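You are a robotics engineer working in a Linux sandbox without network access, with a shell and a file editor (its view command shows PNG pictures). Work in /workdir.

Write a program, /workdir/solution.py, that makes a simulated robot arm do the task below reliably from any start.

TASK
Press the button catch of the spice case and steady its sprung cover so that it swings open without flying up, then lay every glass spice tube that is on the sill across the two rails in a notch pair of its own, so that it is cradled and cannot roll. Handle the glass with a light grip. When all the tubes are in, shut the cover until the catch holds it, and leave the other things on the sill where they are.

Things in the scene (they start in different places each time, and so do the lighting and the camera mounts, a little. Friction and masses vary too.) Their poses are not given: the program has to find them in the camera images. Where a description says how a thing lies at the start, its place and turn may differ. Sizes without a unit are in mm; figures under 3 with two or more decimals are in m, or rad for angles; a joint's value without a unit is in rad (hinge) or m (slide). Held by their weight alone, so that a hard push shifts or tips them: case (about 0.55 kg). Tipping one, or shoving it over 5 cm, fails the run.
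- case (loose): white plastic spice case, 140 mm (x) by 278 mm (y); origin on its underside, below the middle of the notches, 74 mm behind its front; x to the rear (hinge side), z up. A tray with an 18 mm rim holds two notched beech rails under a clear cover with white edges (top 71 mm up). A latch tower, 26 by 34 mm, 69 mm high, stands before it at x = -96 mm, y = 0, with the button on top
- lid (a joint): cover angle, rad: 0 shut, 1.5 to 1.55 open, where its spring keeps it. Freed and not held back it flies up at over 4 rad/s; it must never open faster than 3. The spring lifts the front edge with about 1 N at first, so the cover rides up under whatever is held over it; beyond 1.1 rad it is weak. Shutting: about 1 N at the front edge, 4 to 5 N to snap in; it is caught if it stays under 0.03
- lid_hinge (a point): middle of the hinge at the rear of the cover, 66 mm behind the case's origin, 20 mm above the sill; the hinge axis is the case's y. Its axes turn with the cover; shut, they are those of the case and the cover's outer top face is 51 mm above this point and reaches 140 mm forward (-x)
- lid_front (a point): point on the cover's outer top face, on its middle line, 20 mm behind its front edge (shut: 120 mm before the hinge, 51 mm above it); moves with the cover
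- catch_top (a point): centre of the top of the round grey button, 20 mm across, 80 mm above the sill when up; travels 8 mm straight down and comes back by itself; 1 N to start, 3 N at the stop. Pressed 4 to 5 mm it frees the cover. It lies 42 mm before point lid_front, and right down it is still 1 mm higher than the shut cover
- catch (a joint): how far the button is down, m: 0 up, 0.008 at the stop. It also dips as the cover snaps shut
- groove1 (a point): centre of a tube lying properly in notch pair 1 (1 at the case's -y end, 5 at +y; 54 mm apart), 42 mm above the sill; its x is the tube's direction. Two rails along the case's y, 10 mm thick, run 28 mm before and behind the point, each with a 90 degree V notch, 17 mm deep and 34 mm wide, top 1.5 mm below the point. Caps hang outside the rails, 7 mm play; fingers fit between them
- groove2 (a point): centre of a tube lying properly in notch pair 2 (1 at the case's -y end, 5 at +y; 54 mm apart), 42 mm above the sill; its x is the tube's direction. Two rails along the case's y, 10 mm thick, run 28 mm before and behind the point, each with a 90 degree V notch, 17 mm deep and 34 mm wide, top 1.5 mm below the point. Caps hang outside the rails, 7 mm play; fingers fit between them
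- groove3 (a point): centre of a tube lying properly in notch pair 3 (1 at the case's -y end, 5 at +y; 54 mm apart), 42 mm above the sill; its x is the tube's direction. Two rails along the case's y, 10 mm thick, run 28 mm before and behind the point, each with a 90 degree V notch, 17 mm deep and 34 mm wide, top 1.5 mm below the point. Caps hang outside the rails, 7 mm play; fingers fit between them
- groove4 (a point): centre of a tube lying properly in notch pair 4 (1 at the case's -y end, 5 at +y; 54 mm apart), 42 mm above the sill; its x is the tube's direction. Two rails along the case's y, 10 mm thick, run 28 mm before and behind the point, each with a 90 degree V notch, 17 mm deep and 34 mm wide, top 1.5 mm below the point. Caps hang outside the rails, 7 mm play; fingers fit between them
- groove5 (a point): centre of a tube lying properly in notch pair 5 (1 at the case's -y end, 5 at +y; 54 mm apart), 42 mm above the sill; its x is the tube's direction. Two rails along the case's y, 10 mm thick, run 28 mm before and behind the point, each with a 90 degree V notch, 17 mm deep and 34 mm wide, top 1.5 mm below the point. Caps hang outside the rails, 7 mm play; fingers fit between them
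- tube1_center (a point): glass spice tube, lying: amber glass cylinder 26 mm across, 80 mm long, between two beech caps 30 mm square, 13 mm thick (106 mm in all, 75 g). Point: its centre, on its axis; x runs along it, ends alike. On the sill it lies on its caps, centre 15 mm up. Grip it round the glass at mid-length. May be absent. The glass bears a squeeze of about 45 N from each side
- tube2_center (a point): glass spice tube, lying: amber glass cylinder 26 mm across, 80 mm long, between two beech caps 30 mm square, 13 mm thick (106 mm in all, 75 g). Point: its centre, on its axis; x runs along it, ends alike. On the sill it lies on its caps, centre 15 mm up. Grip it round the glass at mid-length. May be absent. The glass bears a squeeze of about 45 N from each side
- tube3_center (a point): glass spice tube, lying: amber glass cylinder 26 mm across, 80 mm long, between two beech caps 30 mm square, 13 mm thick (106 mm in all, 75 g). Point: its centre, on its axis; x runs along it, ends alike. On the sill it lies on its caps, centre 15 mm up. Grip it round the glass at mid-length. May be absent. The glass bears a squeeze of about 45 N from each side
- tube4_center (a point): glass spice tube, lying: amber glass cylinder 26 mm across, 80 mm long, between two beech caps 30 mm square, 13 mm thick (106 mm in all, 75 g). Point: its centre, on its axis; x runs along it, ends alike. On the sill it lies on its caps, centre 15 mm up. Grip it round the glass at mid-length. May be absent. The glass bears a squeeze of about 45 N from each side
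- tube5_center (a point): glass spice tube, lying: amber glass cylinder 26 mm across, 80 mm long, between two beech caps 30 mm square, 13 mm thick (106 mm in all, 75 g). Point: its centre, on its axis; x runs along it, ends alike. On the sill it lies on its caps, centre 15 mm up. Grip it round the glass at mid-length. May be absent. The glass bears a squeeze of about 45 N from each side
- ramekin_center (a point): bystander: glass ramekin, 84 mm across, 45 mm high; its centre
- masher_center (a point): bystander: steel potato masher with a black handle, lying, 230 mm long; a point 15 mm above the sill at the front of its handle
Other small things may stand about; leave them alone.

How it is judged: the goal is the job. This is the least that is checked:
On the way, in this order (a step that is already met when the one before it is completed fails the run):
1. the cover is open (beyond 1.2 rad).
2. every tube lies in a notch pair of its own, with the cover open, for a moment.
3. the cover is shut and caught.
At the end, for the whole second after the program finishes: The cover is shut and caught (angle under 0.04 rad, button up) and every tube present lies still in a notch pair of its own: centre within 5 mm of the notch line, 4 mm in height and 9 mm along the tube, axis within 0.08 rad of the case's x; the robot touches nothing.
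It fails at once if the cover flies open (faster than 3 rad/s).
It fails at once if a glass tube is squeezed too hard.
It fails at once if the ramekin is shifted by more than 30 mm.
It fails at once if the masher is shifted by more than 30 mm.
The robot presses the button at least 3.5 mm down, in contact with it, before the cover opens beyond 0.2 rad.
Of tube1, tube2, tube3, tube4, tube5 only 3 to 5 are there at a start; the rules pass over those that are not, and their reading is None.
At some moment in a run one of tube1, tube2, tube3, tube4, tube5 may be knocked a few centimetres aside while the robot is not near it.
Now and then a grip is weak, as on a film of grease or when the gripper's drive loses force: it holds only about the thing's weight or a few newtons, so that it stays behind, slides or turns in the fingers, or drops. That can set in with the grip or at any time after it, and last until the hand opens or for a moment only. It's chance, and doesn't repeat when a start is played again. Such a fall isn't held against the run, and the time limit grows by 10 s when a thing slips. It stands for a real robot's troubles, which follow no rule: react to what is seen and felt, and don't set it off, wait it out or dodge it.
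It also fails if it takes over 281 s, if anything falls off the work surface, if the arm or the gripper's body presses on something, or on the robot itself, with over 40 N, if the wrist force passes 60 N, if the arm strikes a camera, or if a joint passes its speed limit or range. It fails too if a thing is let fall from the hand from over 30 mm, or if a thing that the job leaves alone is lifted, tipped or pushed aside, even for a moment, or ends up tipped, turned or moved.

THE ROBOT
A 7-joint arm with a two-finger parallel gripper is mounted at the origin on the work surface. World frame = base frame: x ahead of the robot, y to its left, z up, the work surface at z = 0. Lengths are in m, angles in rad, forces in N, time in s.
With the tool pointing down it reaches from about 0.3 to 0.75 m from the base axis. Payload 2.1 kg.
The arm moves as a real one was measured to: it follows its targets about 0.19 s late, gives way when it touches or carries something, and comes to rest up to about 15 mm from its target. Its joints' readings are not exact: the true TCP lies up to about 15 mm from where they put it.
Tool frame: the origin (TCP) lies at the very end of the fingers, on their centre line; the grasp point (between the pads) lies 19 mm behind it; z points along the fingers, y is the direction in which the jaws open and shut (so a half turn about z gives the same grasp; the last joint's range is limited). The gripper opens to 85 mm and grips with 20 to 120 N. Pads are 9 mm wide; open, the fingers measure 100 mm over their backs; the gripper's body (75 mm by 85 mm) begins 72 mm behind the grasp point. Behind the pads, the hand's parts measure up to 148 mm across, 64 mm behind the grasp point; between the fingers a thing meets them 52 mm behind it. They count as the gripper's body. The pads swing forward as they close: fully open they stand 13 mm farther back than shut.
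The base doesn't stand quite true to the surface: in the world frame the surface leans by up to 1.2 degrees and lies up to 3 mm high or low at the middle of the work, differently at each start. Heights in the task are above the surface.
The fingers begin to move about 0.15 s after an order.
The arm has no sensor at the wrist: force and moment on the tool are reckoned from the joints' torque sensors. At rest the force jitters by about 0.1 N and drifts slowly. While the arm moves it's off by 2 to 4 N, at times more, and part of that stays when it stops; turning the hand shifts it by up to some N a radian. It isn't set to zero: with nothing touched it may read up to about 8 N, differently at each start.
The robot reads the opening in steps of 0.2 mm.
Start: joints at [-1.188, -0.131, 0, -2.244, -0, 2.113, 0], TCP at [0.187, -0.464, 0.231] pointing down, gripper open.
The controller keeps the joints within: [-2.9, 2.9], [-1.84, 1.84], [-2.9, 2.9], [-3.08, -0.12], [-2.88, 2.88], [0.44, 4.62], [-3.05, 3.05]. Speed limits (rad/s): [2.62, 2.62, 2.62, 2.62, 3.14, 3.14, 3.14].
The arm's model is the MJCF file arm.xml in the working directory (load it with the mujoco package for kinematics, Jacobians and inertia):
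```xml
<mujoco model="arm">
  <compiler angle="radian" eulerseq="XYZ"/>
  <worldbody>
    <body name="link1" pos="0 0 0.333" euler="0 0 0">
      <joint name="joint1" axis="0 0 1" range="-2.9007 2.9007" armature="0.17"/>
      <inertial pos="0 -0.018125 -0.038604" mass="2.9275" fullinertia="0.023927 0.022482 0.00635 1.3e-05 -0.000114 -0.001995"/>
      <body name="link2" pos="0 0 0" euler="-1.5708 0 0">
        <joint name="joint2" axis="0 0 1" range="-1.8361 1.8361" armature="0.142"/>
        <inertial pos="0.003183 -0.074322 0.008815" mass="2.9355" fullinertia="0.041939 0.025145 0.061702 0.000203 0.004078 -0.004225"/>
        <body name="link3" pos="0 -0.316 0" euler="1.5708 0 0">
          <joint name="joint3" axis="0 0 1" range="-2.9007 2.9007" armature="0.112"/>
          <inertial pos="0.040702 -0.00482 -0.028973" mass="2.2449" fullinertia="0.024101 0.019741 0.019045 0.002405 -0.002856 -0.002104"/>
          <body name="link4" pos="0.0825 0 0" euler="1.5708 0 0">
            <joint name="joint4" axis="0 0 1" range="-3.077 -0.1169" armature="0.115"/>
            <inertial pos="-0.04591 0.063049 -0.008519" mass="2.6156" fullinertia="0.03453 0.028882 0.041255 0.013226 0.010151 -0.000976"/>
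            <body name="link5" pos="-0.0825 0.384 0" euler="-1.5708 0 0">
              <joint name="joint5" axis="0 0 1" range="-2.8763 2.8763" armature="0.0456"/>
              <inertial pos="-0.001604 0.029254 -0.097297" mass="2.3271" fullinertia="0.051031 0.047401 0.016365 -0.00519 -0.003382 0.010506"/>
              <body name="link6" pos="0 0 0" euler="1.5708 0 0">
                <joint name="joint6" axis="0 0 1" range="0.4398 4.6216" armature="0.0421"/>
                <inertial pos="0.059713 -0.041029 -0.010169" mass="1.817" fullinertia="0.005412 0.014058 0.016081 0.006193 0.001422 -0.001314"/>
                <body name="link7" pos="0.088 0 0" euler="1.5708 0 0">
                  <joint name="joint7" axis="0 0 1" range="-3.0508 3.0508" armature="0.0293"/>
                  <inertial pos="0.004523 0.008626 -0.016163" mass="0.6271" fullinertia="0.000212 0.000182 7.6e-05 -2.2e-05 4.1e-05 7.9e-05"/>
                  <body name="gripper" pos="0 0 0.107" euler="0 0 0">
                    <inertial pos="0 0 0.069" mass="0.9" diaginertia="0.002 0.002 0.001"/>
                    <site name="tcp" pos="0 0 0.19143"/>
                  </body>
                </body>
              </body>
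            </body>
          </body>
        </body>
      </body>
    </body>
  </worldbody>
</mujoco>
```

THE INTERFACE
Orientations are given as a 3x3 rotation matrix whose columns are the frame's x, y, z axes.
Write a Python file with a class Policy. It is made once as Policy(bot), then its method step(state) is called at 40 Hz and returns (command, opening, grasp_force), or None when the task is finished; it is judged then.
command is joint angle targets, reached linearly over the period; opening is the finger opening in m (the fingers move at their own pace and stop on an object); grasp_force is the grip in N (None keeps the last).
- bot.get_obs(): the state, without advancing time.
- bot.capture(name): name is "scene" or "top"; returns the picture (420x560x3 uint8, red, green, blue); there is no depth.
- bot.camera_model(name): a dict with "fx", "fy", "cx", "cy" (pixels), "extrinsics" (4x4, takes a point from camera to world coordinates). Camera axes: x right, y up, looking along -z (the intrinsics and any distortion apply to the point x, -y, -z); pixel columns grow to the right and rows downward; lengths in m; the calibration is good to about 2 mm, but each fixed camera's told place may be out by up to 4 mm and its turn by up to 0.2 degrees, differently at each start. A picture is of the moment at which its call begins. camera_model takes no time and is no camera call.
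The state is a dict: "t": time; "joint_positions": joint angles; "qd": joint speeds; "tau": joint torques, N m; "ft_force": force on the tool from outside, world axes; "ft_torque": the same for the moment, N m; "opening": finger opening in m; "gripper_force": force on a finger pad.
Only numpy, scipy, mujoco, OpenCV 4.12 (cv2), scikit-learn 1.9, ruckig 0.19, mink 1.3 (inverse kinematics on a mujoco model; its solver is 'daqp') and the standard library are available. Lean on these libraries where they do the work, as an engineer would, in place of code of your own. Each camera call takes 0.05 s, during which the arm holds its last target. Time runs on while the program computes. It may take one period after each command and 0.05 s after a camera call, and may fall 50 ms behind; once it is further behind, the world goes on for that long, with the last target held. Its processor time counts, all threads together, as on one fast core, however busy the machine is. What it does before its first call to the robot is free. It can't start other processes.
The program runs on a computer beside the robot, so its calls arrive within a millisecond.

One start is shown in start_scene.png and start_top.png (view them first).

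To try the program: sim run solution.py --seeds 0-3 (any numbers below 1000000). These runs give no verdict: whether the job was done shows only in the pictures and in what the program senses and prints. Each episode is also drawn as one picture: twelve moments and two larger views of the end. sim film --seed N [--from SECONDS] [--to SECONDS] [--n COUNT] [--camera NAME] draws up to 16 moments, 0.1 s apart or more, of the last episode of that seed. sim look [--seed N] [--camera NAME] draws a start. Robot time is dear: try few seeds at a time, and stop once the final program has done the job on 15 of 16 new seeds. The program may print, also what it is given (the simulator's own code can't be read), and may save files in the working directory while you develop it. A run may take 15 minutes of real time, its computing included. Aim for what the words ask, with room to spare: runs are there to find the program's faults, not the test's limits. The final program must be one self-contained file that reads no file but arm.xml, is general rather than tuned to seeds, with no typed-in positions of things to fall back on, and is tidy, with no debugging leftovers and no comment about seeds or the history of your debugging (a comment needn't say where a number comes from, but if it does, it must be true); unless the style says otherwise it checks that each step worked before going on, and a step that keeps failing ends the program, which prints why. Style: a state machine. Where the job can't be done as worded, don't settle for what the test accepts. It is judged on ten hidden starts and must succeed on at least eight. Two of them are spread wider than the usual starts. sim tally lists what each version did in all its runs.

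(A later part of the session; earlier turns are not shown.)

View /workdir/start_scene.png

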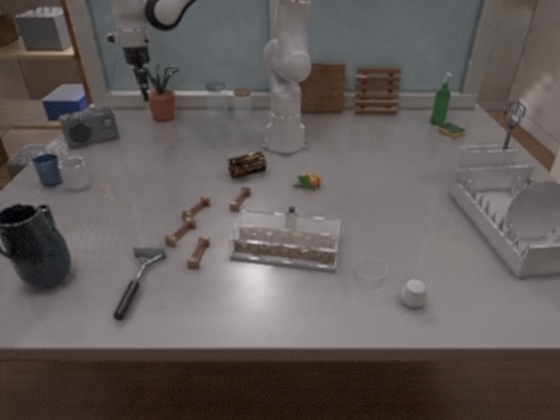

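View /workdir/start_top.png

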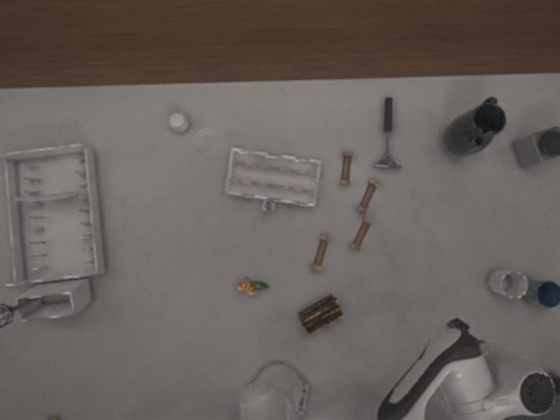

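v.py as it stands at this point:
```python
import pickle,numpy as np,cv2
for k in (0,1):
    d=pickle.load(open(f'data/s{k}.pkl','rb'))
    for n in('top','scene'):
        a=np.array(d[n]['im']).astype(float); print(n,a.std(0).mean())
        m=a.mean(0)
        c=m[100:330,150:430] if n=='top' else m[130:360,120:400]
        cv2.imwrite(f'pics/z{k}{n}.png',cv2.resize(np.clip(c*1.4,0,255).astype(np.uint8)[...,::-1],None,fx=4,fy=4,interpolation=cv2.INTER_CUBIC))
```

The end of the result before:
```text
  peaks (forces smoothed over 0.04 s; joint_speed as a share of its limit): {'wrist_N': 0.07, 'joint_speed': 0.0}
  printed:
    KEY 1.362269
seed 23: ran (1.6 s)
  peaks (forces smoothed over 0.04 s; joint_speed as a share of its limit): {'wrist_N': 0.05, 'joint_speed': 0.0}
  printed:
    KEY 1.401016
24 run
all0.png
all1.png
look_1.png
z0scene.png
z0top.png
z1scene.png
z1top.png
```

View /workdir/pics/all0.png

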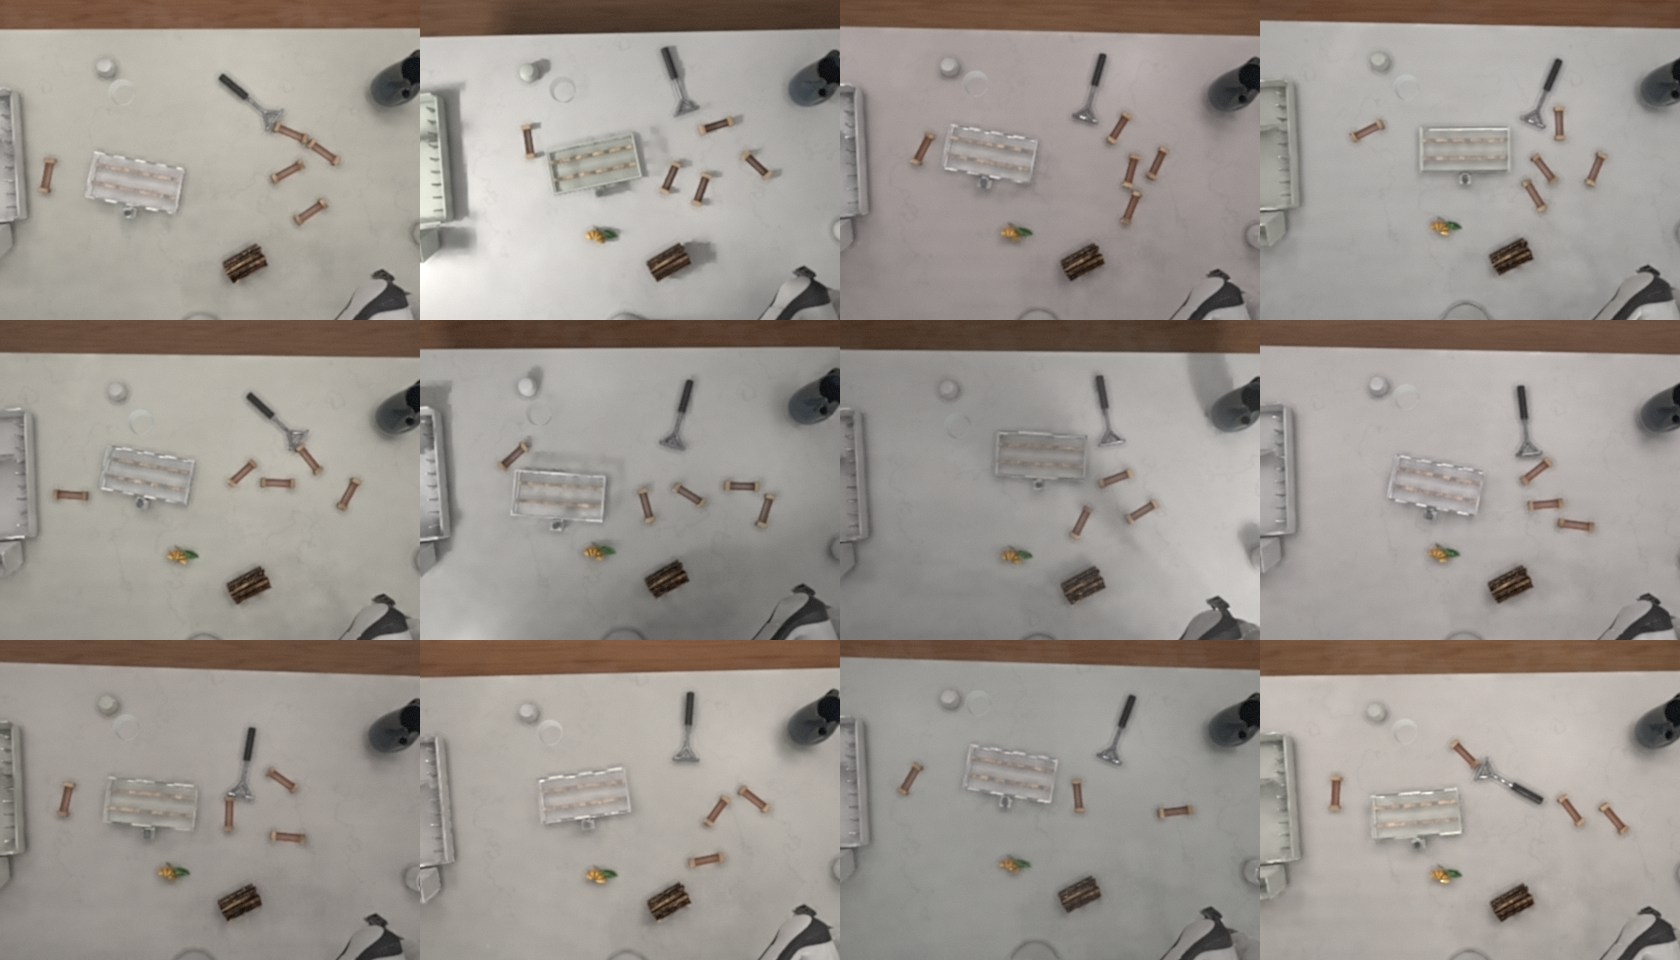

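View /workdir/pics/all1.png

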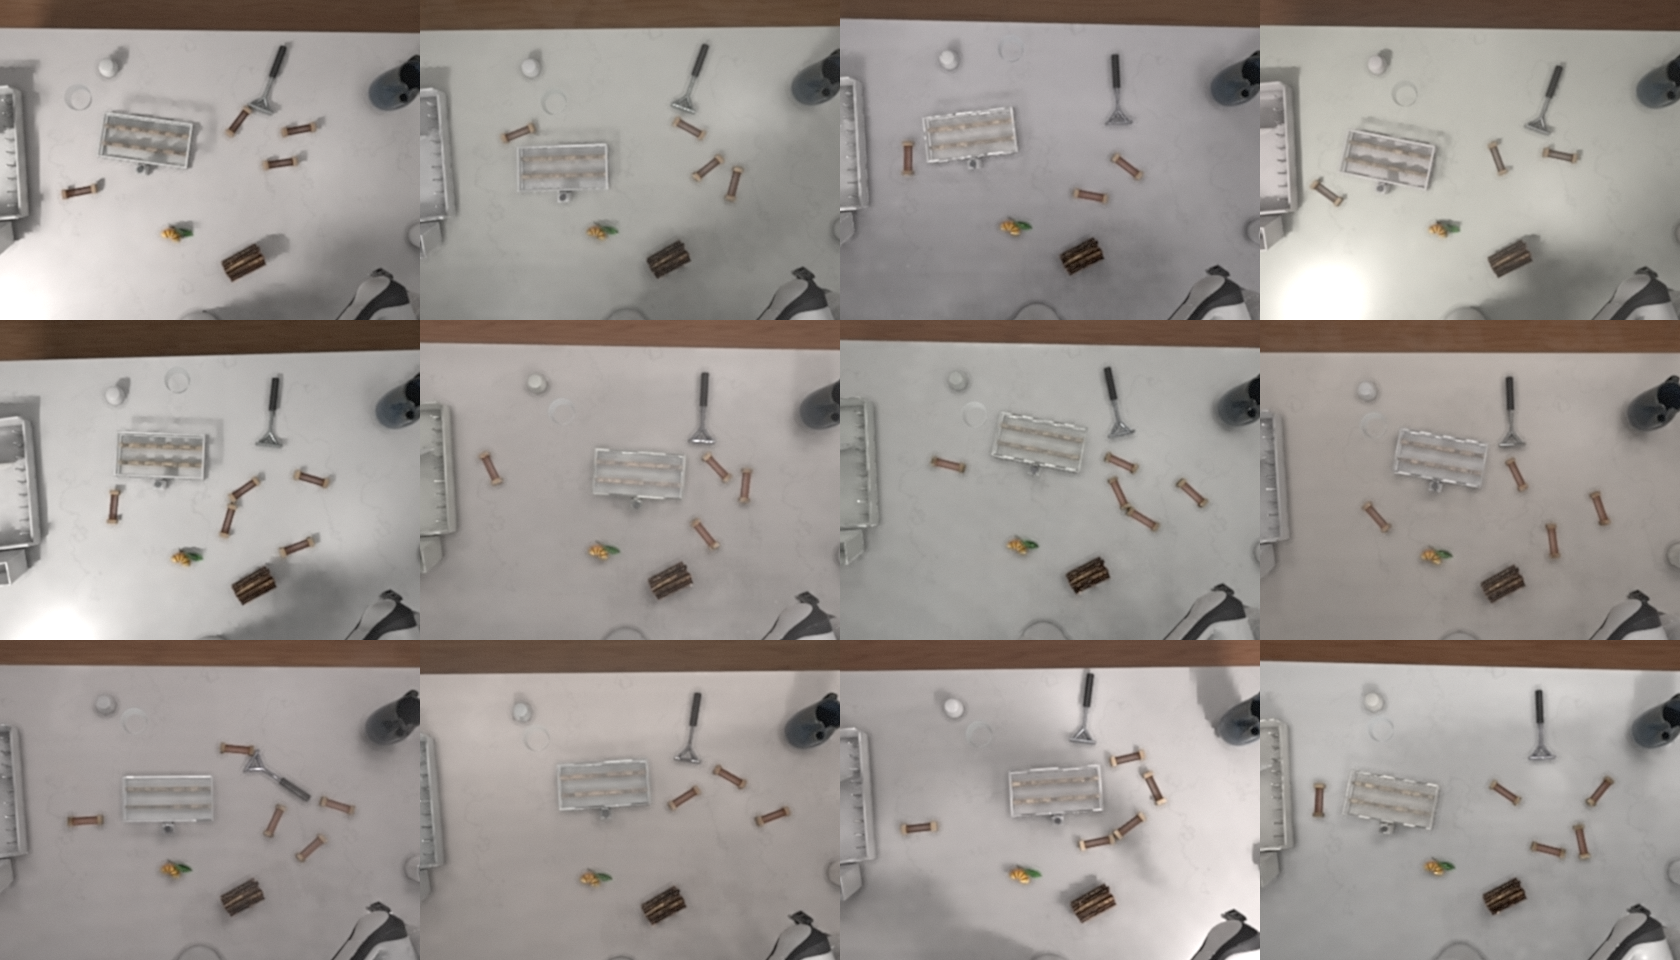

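```bash
cd /workdir; cat > probe.py <<'E'
import numpy as np, pickle, mujoco
from scipy.spatial.transform import Rotation as Rot
M=mujoco.MjModel.from_xml_path('arm.xml'); D=mujoco.MjData(M)
def fk(q):
    D.qpos[:]=q; mujoco.mj_kinematics(M,D); mujoco.mj_comPos(M,D)
    J=np.zeros((6,7)); mujoco.mj_jacSite(M,D,J[:3],J[3:],0)
    return D.site_xpos[0].copy(),D.site_xmat[0].reshape(3,3).copy(),J
def ik(p,R,q):
    q=q.copy()
    for i in range(30):
        a,B,J=fk(q); e=np.r_[p-a,Rot.from_matrix(R@B.T).as_rotvec()]
        J=np.vstack([J,[0,0,1,0,0,0,0]]); e=np.r_[e,-q[2]]
        q+=np.clip(np.linalg.solve(J.T@J+1e-5*np.eye(7),J.T@e),-.3,.3)
    return q
def down(yaw,tilt=0): return (Rot.from_euler('y',-tilt)*Rot.from_euler('z',yaw)).as_matrix()@np.diag([1,-1,-1.])
class Policy:
    def __init__(s,bot):
        s.bot=bot; s.log=[]; s.shots=[]; s.g=s.run(); s.op=.085
    def step(s,st):
        s.st=st
        try: q=next(s.g)
        except StopIteration:
            pickle.dump((s.log,s.shots,{n:s.bot.camera_model(n) for n in('top','scene')}),open('data/probe.pkl','wb')); return None
        s.log.append((st,q.copy(),s.op)); return q,s.op,25
    def go(s,p,R,T,w=1.):
        q0=s.q; q1=ik(np.array(p),R,q0); n=int(T*40)
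        for i in range(1,n+1):
            u=i/n; s.q=q0+(q1-q0)*u**3*(10-15*u+6*u*u); yield s.q
        for i in range(int(w*40)): yield s.q
    def shot(s): s.shots.append((s.st,{n:np.mean([s.bot.capture(n) for _ in range(2)],0).astype(np.float32) for n in('top','scene')}))
    def run(s):
        s.q=s.st['joint_positions'].copy(); s.shot()
        yield from s.go([.5,-.15,.2],down(0),2.5); s.shot()
        for o in(.042,0):
            s.op=o
            for i in range(40): yield s.q
            s.shot()
        yield from s.go([.5,-.15,.2],down(-np.pi/2),2); s.shot()
        yield from s.go([.55,-.1,.15],down(0,.7),2); s.shot()
        s.op=.085
        for i in range(40): yield s.q
        s.shot()
        yield from s.go([.55,.1,.15],down(0,0),2); s.shot()
        for d in ([0,0,.003],[0,0,.006],[0,0,.012],[0,0,.009],[0,0,0],[.005,0,0],[.01,0,0],[0,0,0],[0,.005,0],[0,.01,0]):
            yield from s.go(np.add([.55,.1,.15],d),down(0,0),.3,.6)
        yield from s.go([.55,.1,.2],down(0,0),3,.6)
        yield from s.go([.55,.1,.15],down(0,0),3,.6)
E
sim run probe.py --seeds 3; cat > v.py <<'E'
import pickle,numpy as np,cv2
from probe import *
log,shots,cams=pickle.load(open('data/probe.pkl','rb'))
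def proj(m,p):
    E=m['extrinsics']; c=(p-E[:3,3])@E[:3,:3]; return np.array([m['cx']+m['fx']*c[0]/-c[2],m['cy']+m['fy']*c[1]/c[2]])
rows=[]
for n in('scene','top'):
    r=[]
    for st,im in shots[1:]:
        p,R,_=fk(st['joint_positions']); u=proj(cams[n],p); c=u.astype(int)+([0,-25] if n=='scene' else [0,20])
        x=im[n][c[1]-45:c[1]+45,c[0]-35:c[0]+35]; x=cv2.resize(np.clip(x*1.5,0,255).astype(np.uint8)[...,::-1],None,fx=6,fy=6,interpolation=cv2.INTER_CUBIC)
        cv2.circle(x,tuple(((u-c+[35,45]+.5)*6).astype(int)),3,(0,0,255),-1); r.append(x)
    r.append(r[0]*0)
    cv2.imwrite(f'pics/h{n}.png',np.vstack([np.hstack(r[:4]),np.hstack(r[4:])]))
np.set_printoptions(precision=1,suppress=True,linewidth=200)
for i,(st,q,op) in enumerate(log):
    if i%10==0: print('%.2f'%st['t'],fk(q)[0]*1e3,(fk(st['joint_positions'])[0]-fk(q)[0])*1e3,(st['joint_positions']-q)*1e3,st['ft_force'],'%.4f'%st['opening'],round(st['gripper_force'],1))
E
python v.py
```

View /workdir/pics/hscene.png

View /workdir/pics/htop.png

```text
seed 3: ran (34.65 s, 0.05 s of it while the program computed)
  peaks (forces smoothed over 0.04 s; joint_speed as a share of its limit): {'wrist_N': 0.88, 'joint_speed': 0.46}
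seed 3 drawn, picture: /workdir/pics/film_27_3.png
1 run
0.00 [ 186.9 -464.   231.9] [-0. -0.  0.] [-0. -0.  0. -0.  0. -0.  0.] [0.9 0.7 1.4] 0.0854 0.0
0.45 [ 191.7 -462.4  231.6] [-4.7 -1.7  0.3] [-10.   -1.1   0.   -0.3  -0.   -0.8   3.3] [0.7 0.7 1.4] 0.0851 0.0
0.70 [ 214.6 -453.6  229.9] [-21.8  -8.1   2. ] [-46.3  -6.6   0.   -1.9  -0.   -4.6  19.2] [ 0.1 -0.5  1.3] 0.0851 0.0
0.95 [ 259.8 -432.2  226.4] [-40.3 -17.2   5.1] [-87.3 -16.9   0.4  -5.   -0.  -12.4  40.5] [ 0.  -0.6 -0.5] 0.0851 0.0
1.20 [ 320.5 -393.9  221.5] [-53.4 -28.4   6.4] [-121.2  -25.3    2.2   -9.5    0.   -22.6   57.5] [-0.9 -1.1 -0.6] 0.0851 0.0
1.45 [ 383.8 -338.6  215.7] [-55.1 -40.8   6.2] [-138.2  -29.3    4.4  -14.8   -0.   -22.4   68.9] [ 0.5 -0.5  0.3] 0.0851 0.0
1.70 [ 436.8 -274.2  209.8] [-46.7 -46.7   5. ] [-133.6  -30.6    6.   -19.8    0.   -18.6   72.2] [-0.9  0.2  0.2] 0.0851 0.0
1.95 [ 472.5 -214.4  204.9] [-33.3 -41.9   4. ] [-109.1  -28.7    6.9  -20.6   -0.   -16.    66.5] [ 0.6 -1.1 -0. ] 0.0851 0.0
2.20 [ 491.7 -172.1  201.7] [-20.8 -27.3   2.7] [-71.  -24.4   7.1 -19.6   0.  -13.3  53.3] [-0.7  0.5 -0.7] 0.0851 0.0
2.45 [ 499.  -152.8  200.2] [-12.3  -9.3   1.1] [-31.3 -19.9   7.1 -18.5   0.  -10.4  36.5] [ 0.  -0.1 -1. ] 0.0851 0.0
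2.70 [ 500. -150.  200.] [-8.   2.2  0.1] [ -7.3 -16.8   7.1 -17.5   0.   -8.8  22.3] [-1.  -0.  -0.8] 0.0851 0.0
2.95 [ 500. -150.  200.] [-7.5  3.   0.1] [ -5.6 -16.3   7.1 -17.   -0.   -8.6  16. ] [-0.8 -0.4 -0.5] 0.0851 0.0
3.20 [ 500. -150.  200.] [-7.5  3.   0.1] [ -5.6 -16.3   7.1 -16.9   0.   -8.7  15.1] [-0.6 -0.4 -0.4] 0.0851 0.0
3.45 [ 500. -150.  200.] [-7.5  3.   0.2] [ -5.6 -16.3   7.  -16.9   0.   -8.6  15. ] [-0.7 -0.7 -0.4] 0.0851 0.0
3.70 [ 500. -150.  200.] [-7.5  3.   0.2] [ -5.6 -16.4   7.1 -16.8   0.   -8.6  15. ] [-0.8 -0.6 -0.5] 0.0851 0.0
4.15 [ 500. -150.  200.] [-7.5  3.   0.2] [ -5.6 -16.3   7.  -16.8   0.   -8.6  15. ] [-0.7 -0.6 -0.6] 0.0716 0.0
4.40 [ 500. -150.  200.] [-7.5  3.   0.2] [ -5.6 -16.3   7.  -16.8   0.   -8.6  14.9] [-0.8 -0.6 -0.3] 0.0420 0.0
4.65 [ 500. -150.  200.] [-7.5  3.   0.2] [ -5.6 -16.3   7.1 -16.8   0.   -8.6  15. ] [-0.8 -0.6 -0.3] 0.0420 0.0
4.90 [ 500. -150.  200.] [-7.5  3.   0.2] [ -5.6 -16.3   7.  -16.8   0.   -8.6  15. ] [-1.  -0.7 -0.3] 0.0420 0.0
5.35 [ 500. -150.  200.] [-7.5  3.   0.2] [ -5.6 -16.3   7.  -16.8   0.   -8.6  14.9] [-0.7 -0.5 -0.5] 0.0285 0.0
5.60 [ 500. -150.  200.] [-7.5  3.   0.2] [ -5.6 -16.3   7.1 -16.8   0.   -8.7  15. ] [-0.9 -0.6 -0.4] 0.0000 0.0
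5.85 [ 500. -150.  200.] [-7.5  3.   0.2] [ -5.6 -16.3   7.1 -16.8   0.   -8.7  15. ] [-0.8 -0.4 -0.5] 0.0000 0.0
6.10 [ 500. -150.  200.] [-7.5  3.   0.2] [ -5.6 -16.3   7.  -16.8   0.   -8.7  14.9] [-0.8 -0.6 -0.4] 0.0000 0.0
6.55 [ 500. -150.  200.] [-7.5  3.   0.2] [ -5.6 -16.3   7.1 -16.8   0.   -8.6 -18. ] [-0.8 -0.5 -0.5] 0.0000 0.0
6.80 [ 500. -150.  200.] [-7.7  2.2  0.2] [  -5.6  -16.3    5.5  -16.8    0.    -8.7 -142.8] [-1.  -0.4 -0.3] 0.0000 0.0
7.05 [ 500. -150.  200.] [-7.8  1.9  0.2] [  -5.6  -16.3    4.9  -16.8    0.    -8.7 -260.7] [-0.8 -0.6  0.2] 0.0000 0.0
7.30 [ 500. -150.  200.] [-7.8  1.9  0.1] [  -5.6  -16.2    4.9  -16.7   -0.    -8.6 -330.4] [-0.3 -0.5 -0.3] 0.0000 0.0
7.55 [ 500. -150.  200.] [-7.8  2.   0. ] [  -5.6  -16.     4.9  -16.8    0.    -8.7 -326.7] [ 0.4 -0.5 -0.7] 0.0000 0.0
7.80 [ 500. -150.  200.] [-7.9  2.  -0.2] [  -5.6  -15.7    4.9  -16.8    0.    -8.6 -251.3] [ 0.8 -0.2 -0.2] 0.0000 0.0
8.05 [ 500. -150.  200.] [-7.9  2.  -0.3] [  -5.6  -15.3    4.9  -16.8    0.    -8.7 -136.1] [ 1.1 -0.2  0.4] 0.0000 0.0
8.30 [ 500. -150.  200.] [-7.9  2.  -0.4] [ -5.6 -15.1   4.9 -16.8   0.   -8.6 -43.8] [ 0.8 -0.6 -0.1] 0.0000 0.0
8.55 [ 500. -150.  200.] [-7.9  2.  -0.5] [ -5.6 -15.    4.9 -16.8  -0.   -8.6 -21.1] [ 0.7 -0.9 -0.5] 0.0000 0.0
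8.80 [ 500. -150.  200.] [-7.9  2.  -0.5] [ -5.6 -15.    4.9 -16.8   0.   -8.7 -18.5] [ 0.8 -0.5 -0.4] 0.0000 0.0
9.05 [ 500. -150.  200.] [-7.9  2.  -0.5] [ -5.6 -15.    4.9 -16.8   0.   -8.6 -18.3] [ 0.7 -0.5 -0.5] 0.0000 0.0
9.30 [ 500. -150.  200.] [-7.9  2.  -0.5] [ -5.6 -15.    4.9 -16.8   0.   -8.7 -18.2] [ 0.8 -0.5 -0.3] 0.0000 0.0
9.75 [ 502.  -156.3  197.4] [-9.9  8.3  2.1] [ -2.3 -16.7   4.9  -7.5  19.6 -36.1  -3. ] [ 0.8 -0.6 -0.3] 0.0000 0.0
10.00 [ 511.6 -181.8  187.3] [-11.9  27.4  11.4] [  13.2  -17.6    3.9   35.1   92.  -128.5   63.2] [0.7 0.4 0.6] 0.0000 0.0
10.25 [ 530.1 -212.2  174.5] [-14.   29.1  14.9] [  32.5  -13.3   -1.1   82.8  156.7 -224.   124.6] [ 0.6 -0.9 -0. ] 0.0000 0.0
10.50 [ 551.7 -215.   163.6] [-14.9   0.9  11.6] [  38.8  -10.    -2.5  105.1  194.7 -275.5  156.2] [-0.7 -0.1  1. ] 0.0000 0.0
10.75 [ 562.6 -179.2  154.8] [ -4.3 -32.9   8.5] [  40.6   -7.3   -2.5  102.9  190.7 -268.1  156.5] [ 1.3 -1.  -0.7] 0.0000 0.0
11.00 [ 558.3 -131.9  150.5] [  8.2 -40.8   3.3] [  37.1   -5.5   -2.5   76.5  146.2 -204.2  123.8] [ 0.6 -0.3 -0.2] 0.0000 0.0
11.25 [ 551.3 -104.4  150. ] [  8.7 -23.2  -0.3] [  28.1   -5.1   -2.6   37.9   81.9 -112.2   68.9] [-0.6  0.1 -0.9] 0.0000 0.0
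11.50 [ 550. -100.  150.] [ 3.2 -4.8 -0.6] [ 20.   -5.6  -2.6   9.5  33.9 -43.1  22.5] [-1.   0.4 -1.6] 0.0000 0.0
11.75 [ 550. -100.  150.] [ 2.5 -1.5 -0.1] [ 18.8  -5.6  -2.6   5.6  25.4 -31.    9.5] [-0.8 -0.  -1.4] 0.0000 0.0
12.00 [ 550. -100.  150.] [ 2.6 -1.3  0. ] [ 18.8  -5.6  -2.6   5.6  25.  -30.5   7.6] [-0.7  0.1 -1.3] 0.0000 0.0
12.25 [ 550. -100.  150.] [ 2.6 -1.3  0.1] [ 18.9  -5.6  -2.5   5.6  25.  -30.4   7.4] [-0.7  0.  -1.4] 0.0000 0.0
12.50 [ 550. -100.  150.] [ 2.6 -1.3  0. ] [ 18.8  -5.6  -2.6   5.6  25.  -30.4   7.4] [-0.8  0.  -1.3] 0.0000 0.0
12.95 [ 550. -100.  150.] [ 2.6 -1.3  0.1] [ 18.8  -5.6  -2.5   5.6  25.  -30.4   7.4] [-0.7  0.1 -1.5] 0.0134 0.0
13.20 [ 550. -100.  150.] [ 2.6 -1.3  0.1] [ 18.9  -5.6  -2.6   5.6  25.  -30.4   7.4] [-0.8  0.1 -1.2] 0.0508 0.0
13.45 [ 550. -100.  150.] [ 2.6 -1.3  0.1] [ 18.9  -5.6  -2.6   5.6  25.  -30.4   7.4] [-0.8  0.1 -1.4] 0.0849 0.0
13.70 [ 550. -100.  150.] [ 2.6 -1.3  0.1] [ 18.8  -5.6  -2.5   5.6  24.9 -30.3   7.4] [-0.7  0.2 -1.3] 0.0851 0.0
14.15 [ 553.7 -101.9  149.2] [-1.1  0.7  0.9] [ 5.6 -7.4 -2.6 -5.3  5.3 -4.8 14.8] [-0.8  0.2 -1.4] 0.0851 0.0
14.40 [ 569.2 -108.   146.2] [-17.    5.3   2.5] [-54.1 -15.7  -2.6 -53.4 -84.6 102.9  44.5] [-1.2 -0.  -1.3] 0.0851 0.0
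14.65 [ 589.9 -105.3  143.1] [-26.7  -6.2   2. ] [-111.5  -31.    -2.5 -102.7 -168.9  193.6   75.7] [-2.9  0.  -1.3] 0.0851 0.0
14.90 [599.6 -72.6 140.8] [-16.3 -32.6   3.6] [-131.2  -41.5   -2.5 -127.1 -204.6  239.7   93.3] [-1.5 -0.6 -0.9] 0.0851 0.0
15.15 [589.3  -8.4 140.8] [  2.  -58.9   2.3] [-123.3  -41.6   -1.9 -126.2 -199.6  236.4   94.4] [ 0.7 -1.2  0.3] 0.0851 0.0
15.40 [567.7  57.9 144.9] [ 12.8 -58.3  -1.5] [ -87.6  -36.3    0.4 -102.1 -155.3  182.    80.9] [ 0.9 -0.6 -0.3] 0.0851 0.0
15.65 [552.6  94.3 149.2] [  8.2 -32.   -2. ] [-38.3 -28.7   1.6 -64.9 -90.5  99.6  57.7] [1.1 1.1 1.1] 0.0851 0.0
15.90 [550. 100. 150.] [-0.4 -8.3  0.3] [ -4.4 -21.1   1.6 -34.1 -41.   36.1  35.7] [ 0.7 -0.1  0.8] 0.0851 0.0
16.15 [550. 100. 150.] [-1.6 -5.4 -0.1] [ -1.6 -16.6   1.7 -26.9 -31.2  24.9  27.5] [ 1.1 -0.9  0.9] 0.0851 0.0
16.40 [550. 100. 150.] [-1.7 -5.3 -0.6] [ -1.6 -15.3   1.7 -26.4 -30.6  24.7  26.7] [ 0.9 -1.   1.1] 0.0851 0.0
16.65 [550. 100. 150.] [-1.6 -5.3 -0.6] [ -1.6 -15.4   1.6 -26.2 -30.6  24.5  26.6] [ 0.9 -0.8  1.1] 0.0851 0.0
16.90 [550. 100. 150.] [-1.6 -5.3 -0.6] [ -1.6 -15.3   1.6 -26.2 -30.6  24.6  26.6] [ 0.9 -0.9  1.1] 0.0851 0.0
17.35 [550. 100. 153.] [-1.6 -5.4 -3.3] [ -1.6 -11.    1.6 -28.2 -30.6  30.5  26.6] [ 0.8 -0.7  1.1] 0.0851 0.0
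17.60 [550. 100. 153.] [-0.8 -5.2 -1.7] [ -1.6 -11.    1.6 -23.4 -30.6  25.3  26.5] [ 0.7 -0.4  0.9] 0.0851 0.0
17.85 [550. 100. 153.] [-0.7 -5.2 -1.5] [ -1.6 -11.    1.6 -22.8 -30.5  24.7  26.5] [ 0.7 -0.3  0.9] 0.0851 0.0
18.10 [550. 100. 154.] [-0.7 -5.2 -2.6] [ -1.6  -9.5   1.6 -23.8 -30.5  27.1  26.5] [ 0.6 -0.4  0.8] 0.0851 0.0
18.35 [550. 100. 156.] [-0.5 -5.2 -3.8] [ -1.6  -6.7   1.6 -23.1 -30.5  28.4  26.5] [ 0.9 -0.4  1. ] 0.0851 0.0
18.60 [550. 100. 156.] [ 0.1 -5.1 -2.6] [ -1.6  -6.7   1.7 -19.9 -30.5  25.3  26.4] [ 1.  -0.7  0.6] 0.0851 0.0
18.85 [550. 100. 156.] [ 0.1 -5.1 -2.6] [ -1.6  -6.7   1.6 -19.8 -30.5  25.   26.4] [ 1.1 -0.7  0.5] 0.0851 0.0
19.10 [550.  100.  161.4] [ 0.  -5.1 -7.9] [ -1.6   0.8   1.6 -24.8 -30.5  37.2  26.4] [ 1.1 -0.7  0.5] 0.0851 0.0
19.35 [550. 100. 162.] [ 1.3 -4.9 -5.4] [ -1.5   1.7   1.6 -16.1 -30.4  28.   26.3] [ 0.6 -0.7  1.2] 0.0851 0.0
19.60 [550. 100. 162.] [ 1.8 -4.9 -4.6] [ -1.6   1.7   1.6 -13.6 -30.3  25.5  26.2] [ 0.5 -0.9  0.8] 0.0851 0.0
19.85 [550.  100.  161.7] [ 1.8 -4.9 -4.2] [ -1.6   1.2   1.6 -13.3 -30.4  24.7  26.2] [ 0.6 -0.9  0.9] 0.0851 0.0
20.10 [550. 100. 159.] [ 1.8 -4.9 -1.6] [ -1.6  -2.5   1.6 -10.6 -30.4  18.3  26.2] [ 0.7 -0.8  0.9] 0.0851 0.0
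20.35 [550. 100. 159.] [ 1.8 -4.9 -1.6] [ -1.6  -2.5   1.7 -10.6 -30.4  18.3  26.1] [ 0.5 -0.7  0.9] 0.0851 0.0
20.60 [550. 100. 159.] [ 1.8 -4.9 -1.6] [ -1.6  -2.5   1.7 -10.6 -30.3  18.3  26.1] [ 0.6 -0.9  0.9] 0.0851 0.0
20.85 [550.  100.  153.1] [ 1.7 -4.9  4.3] [ -1.6 -10.9   1.6  -5.1 -30.4   4.4  26.1] [ 0.6 -0.8  0.9] 0.0851 0.0
21.10 [550. 100. 150.] [ 0.9 -5.   4.7] [ -1.6 -10.4   1.7  -2.1 -30.3  -3.   26. ] [ 0.4 -0.7  1.4] 0.0851 0.0
21.35 [550. 100. 150.] [-0.2 -5.2  1.2] [ -1.6  -4.1   1.7  -2.1 -30.3  -3.1  26. ] [ 0.3 -0.7  1.7] 0.0851 0.0
21.60 [550. 100. 150.] [-0.3 -5.2  1.1] [ -1.6  -4.1   1.6  -2.2 -30.3  -3.   26.1] [ 0.4 -0.7  1.8] 0.0851 0.0
21.85 [555. 100. 150.] [-5.2 -5.2  1.1] [ -0.  -17.3   1.6 -20.3 -30.3   1.8  27.5] [ 0.6 -0.8  1.9] 0.0851 0.0
22.10 [555. 100. 150.] [-5.4 -5.3  0.6] [ -0.  -16.5   1.6 -20.4 -30.3   1.9  27.1] [ 0.4 -0.7  1.8] 0.0851 0.0
22.35 [555. 100. 150.] [-5.4 -5.3  0.4] [  0.  -16.2   1.6 -20.4 -30.3   1.9  27.1] [ 0.5 -0.7  1.9] 0.0851 0.0
22.60 [556.7 100.  150. ] [-7.2 -5.3  0.4] [  0.5 -20.8   1.7 -26.8 -30.3   3.6  27.6] [ 0.5 -0.7  1.9] 0.0851 0.0
22.85 [560. 100. 150.] [-8.1 -4.9  0.9] [  1.6 -25.4   1.6 -32.4 -30.3   6.9  28.3] [ 0.4 -0.2  1.5] 0.0851 0.0
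23.10 [560. 100. 150.] [-5.2 -4.3  0.4] [  1.6 -17.4   1.6 -23.2 -30.3   6.9  28. ] [ 0.8 -0.3  1.5] 0.0851 0.0
23.35 [560. 100. 150.] [-4.9 -4.3  0.1] [  1.5 -15.9   1.7 -21.9 -30.3   6.9  28. ] [ 0.9 -0.2  1.5] 0.0851 0.0
23.60 [551. 100. 150.] [ 4.1 -4.3  0.2] [ -1.3   8.    1.6  11.  -30.3  -2.   25.2] [ 0.9 -0.2  1.4] 0.0851 0.0
23.85 [550. 100. 150.] [ 4.9 -4.3 -0.1] [ -1.6  10.8   1.6  14.2 -30.1  -3.1  24.9] [ 0.7 -0.1  1.5] 0.0851 0.0
24.10 [550. 100. 150.] [ 4.6 -4.3 -0.4] [ -1.6  10.8   1.6  13.6 -30.1  -3.   24.9] [ 0.8 -0.1  1.7] 0.0851 0.0
24.35 [550.  100.5 150. ] [ 4.6 -4.8 -0.4] [ -2.5  10.6   1.6  13.3 -30.1  -2.9  23.9] [1.  0.  1.6] 0.0851 0.0
24.60 [550. 105. 150.] [ 4.5 -8.9 -0.4] [ -9.8   8.3   1.7  10.2 -29.6  -2.1  16.1] [ 1.  -0.3  1.7] 0.0851 0.0
24.85 [550. 105. 150.] [ 4.  -6.2 -0.4] [ -5.2   8.3   1.6  10.2 -28.7  -2.1  16.1] [ 0.7 -0.2  1.1] 0.0851 0.0
25.10 [550. 105. 150.] [ 4.  -6.  -0.4] [ -4.9   8.3   1.6  10.2 -28.6  -2.1  16.1] [ 0.7 -0.1  1.2] 0.0851 0.0
25.35 [550.  108.3 150. ] [ 4.  -9.3 -0.4] [-10.6   6.6   1.6   7.9 -28.6  -1.5  10.4] [ 0.7 -0.2  1. ] 0.0851 0.0
25.60 [550. 110. 150.] [ 3.5 -8.1 -0.4] [ -8.6   5.7   1.6   6.7 -27.4  -1.2   7.3] [ 0.6 -0.2  0.5] 0.0851 0.0
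25.85 [550. 110. 150.] [ 3.1 -6.1 -0.4] [ -5.3   5.7   1.6   6.7 -27.   -1.2   7.3] [ 0.5 -0.5  0.9] 0.0851 0.0
26.10 [550. 110. 150.] [ 3.1 -6.1 -0.4] [ -5.3   5.7   1.7   6.7 -27.   -1.2   7.3] [ 0.6 -0.3  0.8] 0.0851 0.0
26.35 [550.  109.9 150.3] [ 3.1 -6.1 -0.7] [ -5.2   6.2   1.6   6.3 -27.   -0.4   7.4] [ 0.4 -0.2  0.8] 0.0851 0.0
26.60 [550.1 109.6 152. ] [ 3.  -5.7 -2.4] [ -4.6   8.5   1.6   4.7 -27.    3.6   8. ] [ 0.5 -0.2  0.9] 0.0851 0.0
26.85 [550.3 108.9 155.6] [ 2.9 -5.1 -5.9] [ -3.3  13.6   1.6   1.3 -27.   12.    9.3] [ 0.6 -0.3  0.7] 0.0851 0.0
27.10 [550.5 107.9 161. ] [  2.8  -4.  -10.9] [ -1.4  20.3   1.6  -4.  -27.   25.   11.2] [ 0.4 -0.2  0.6] 0.0851 0.0
27.35 [550.6 106.5 168. ] [  3.5  -2.5 -13.4] [  1.1  22.    1.6 -10.3 -27.   38.7  13.7] [ 0.  -0.6  0.1] 0.0851 0.0
27.60 [550.7 105.  175.7] [  3.3  -1.4 -13.7] [  3.8  21.    1.1 -12.7 -27.   41.3  16.4] [-0.3 -0.3 -1. ] 0.0851 0.0
27.85 [550.6 103.4 183.3] [  3.4  -1.1 -13.4] [  6.4  20.1  -0.8 -12.9 -27.   40.8  19. ] [-0.4 -1.3 -0.9] 0.0851 0.0
28.10 [550.4 102.1 190.1] [  3.4  -0.9 -12.6] [  8.1  18.7  -1.9 -12.4 -26.9  38.9  21.4] [-0.8 -1.2 -0.6] 0.0851 0.0
28.35 [550.2 101.  195.2] [  3.5  -1.1 -11.1] [  8.   16.5  -1.9 -11.4 -27.   35.7  23.2] [-0.  -1.2 -0.5] 0.0851 0.0
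28.60 [550.1 100.3 198.4] [ 3.4 -1.4 -9.4] [  7.6  13.8  -1.9 -10.2 -27.   31.9  24.3] [ 0.3 -0.6 -0.7] 0.0851 0.0
28.85 [550.  100.  199.8] [ 3.3 -1.7 -7.9] [  7.3  11.4  -1.9  -9.1 -27.   28.4  24.8] [ 0.3 -0.2 -0.6] 0.0851 0.0
29.10 [550. 100. 200.] [ 3.2 -1.8 -7. ] [  7.1  10.   -1.9  -8.4 -27.   26.4  24.9] [ 0.4 -0.2 -0.7] 0.0851 0.0
29.35 [550. 100. 200.] [ 3.2 -1.8 -6.9] [  7.    9.9  -1.9  -8.4 -27.   26.2  24.9] [ 0.4 -0.1 -0.8] 0.0851 0.0
29.60 [550. 100. 200.] [ 3.2 -1.8 -7. ] [  7.    9.9  -1.9  -8.4 -27.   26.1  24.9] [ 0.4 -0.2 -0.8] 0.0851 0.0
29.85 [550.  100.  199.9] [ 3.1 -1.8 -6.9] [  7.    9.8  -1.9  -8.3 -27.   25.9  24.8] [ 0.5 -0.  -0.7] 0.0851 0.0
30.10 [550.1 100.  198.9] [ 3.1 -1.9 -5.8] [  7.    8.4  -1.9  -7.1 -27.   23.4  24.9] [ 0.4 -0.1 -0.7] 0.0851 0.0
30.35 [550.2 100.  196. ] [ 3.  -1.9 -3. ] [  7.    4.8  -1.9  -4.  -27.   16.7  24.9] [ 0.4 -0.2 -0.6] 0.0851 0.0
30.60 [550.4 100.1 191.2] [ 2.8 -1.9  1.8] [  7.   -1.4  -1.9   1.2 -27.    5.3  24.8] [ 0.3 -0.2 -0.5] 0.0851 0.0
30.85 [550.6 100.1 184.7] [ 2.4 -2.   7.6] [  7.   -8.5  -1.9   8.1 -27.  -10.1  24.9] [ 0.2 -0.2 -0.2] 0.0851 0.0
31.10 [550.7 100.1 177.2] [-0.1 -2.4  9.5] [  7.1 -10.5  -1.9  13.5 -26.9 -28.   24.8] [0.6 0.1 0.4] 0.0851 0.0
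31.35 [550.7 100.1 169.4] [-1.5 -2.6  9.9] [  7.  -10.   -1.9  17.  -27.  -38.4  24.9] [ 0.2 -0.2  0.4] 0.0851 0.0
31.60 [550.5 100.1 162.3] [-1.4 -2.5  9.1] [  7.   -8.8  -2.   16.9 -27.  -37.8  24.9] [0.1 0.1 0.7] 0.0851 0.0
31.85 [550.3 100.1 156.5] [-1.3 -2.5  7.8] [  6.9  -7.   -1.9  15.8 -27.  -35.2  24.8] [ 0.1 -0.4  0.8] 0.0851 0.0
32.10 [550.1 100.  152.6] [-1.3 -2.4  6.3] [  6.8  -4.9  -1.9  14.2 -27.  -31.7  24.9] [0.3 0.3 0.3] 0.0851 0.0
32.35 [550.  100.  150.5] [-1.4 -2.4  4.6] [  6.7  -2.8  -1.9  12.6 -27.  -28.   24.9] [-0.   0.2  0. ] 0.0851 0.0
32.60 [550. 100. 150.] [-1.4 -2.4  3.4] [  6.7  -1.2  -1.9  11.4 -27.  -25.2  24.8] [-0.2 -0.1  0.1] 0.0851 0.0
32.85 [550. 100. 150.] [-1.3 -2.4  3.2] [  6.7  -0.8  -1.9  11.  -27.  -24.4  24.8] [-0.4 -0.1  0.2] 0.0851 0.0
33.10 [550. 100. 150.] [-1.4 -2.4  3.2] [  6.7  -0.8  -1.9  11.  -27.  -24.4  24.8] [-0.2 -0.   0.3] 0.0851 0.0
```

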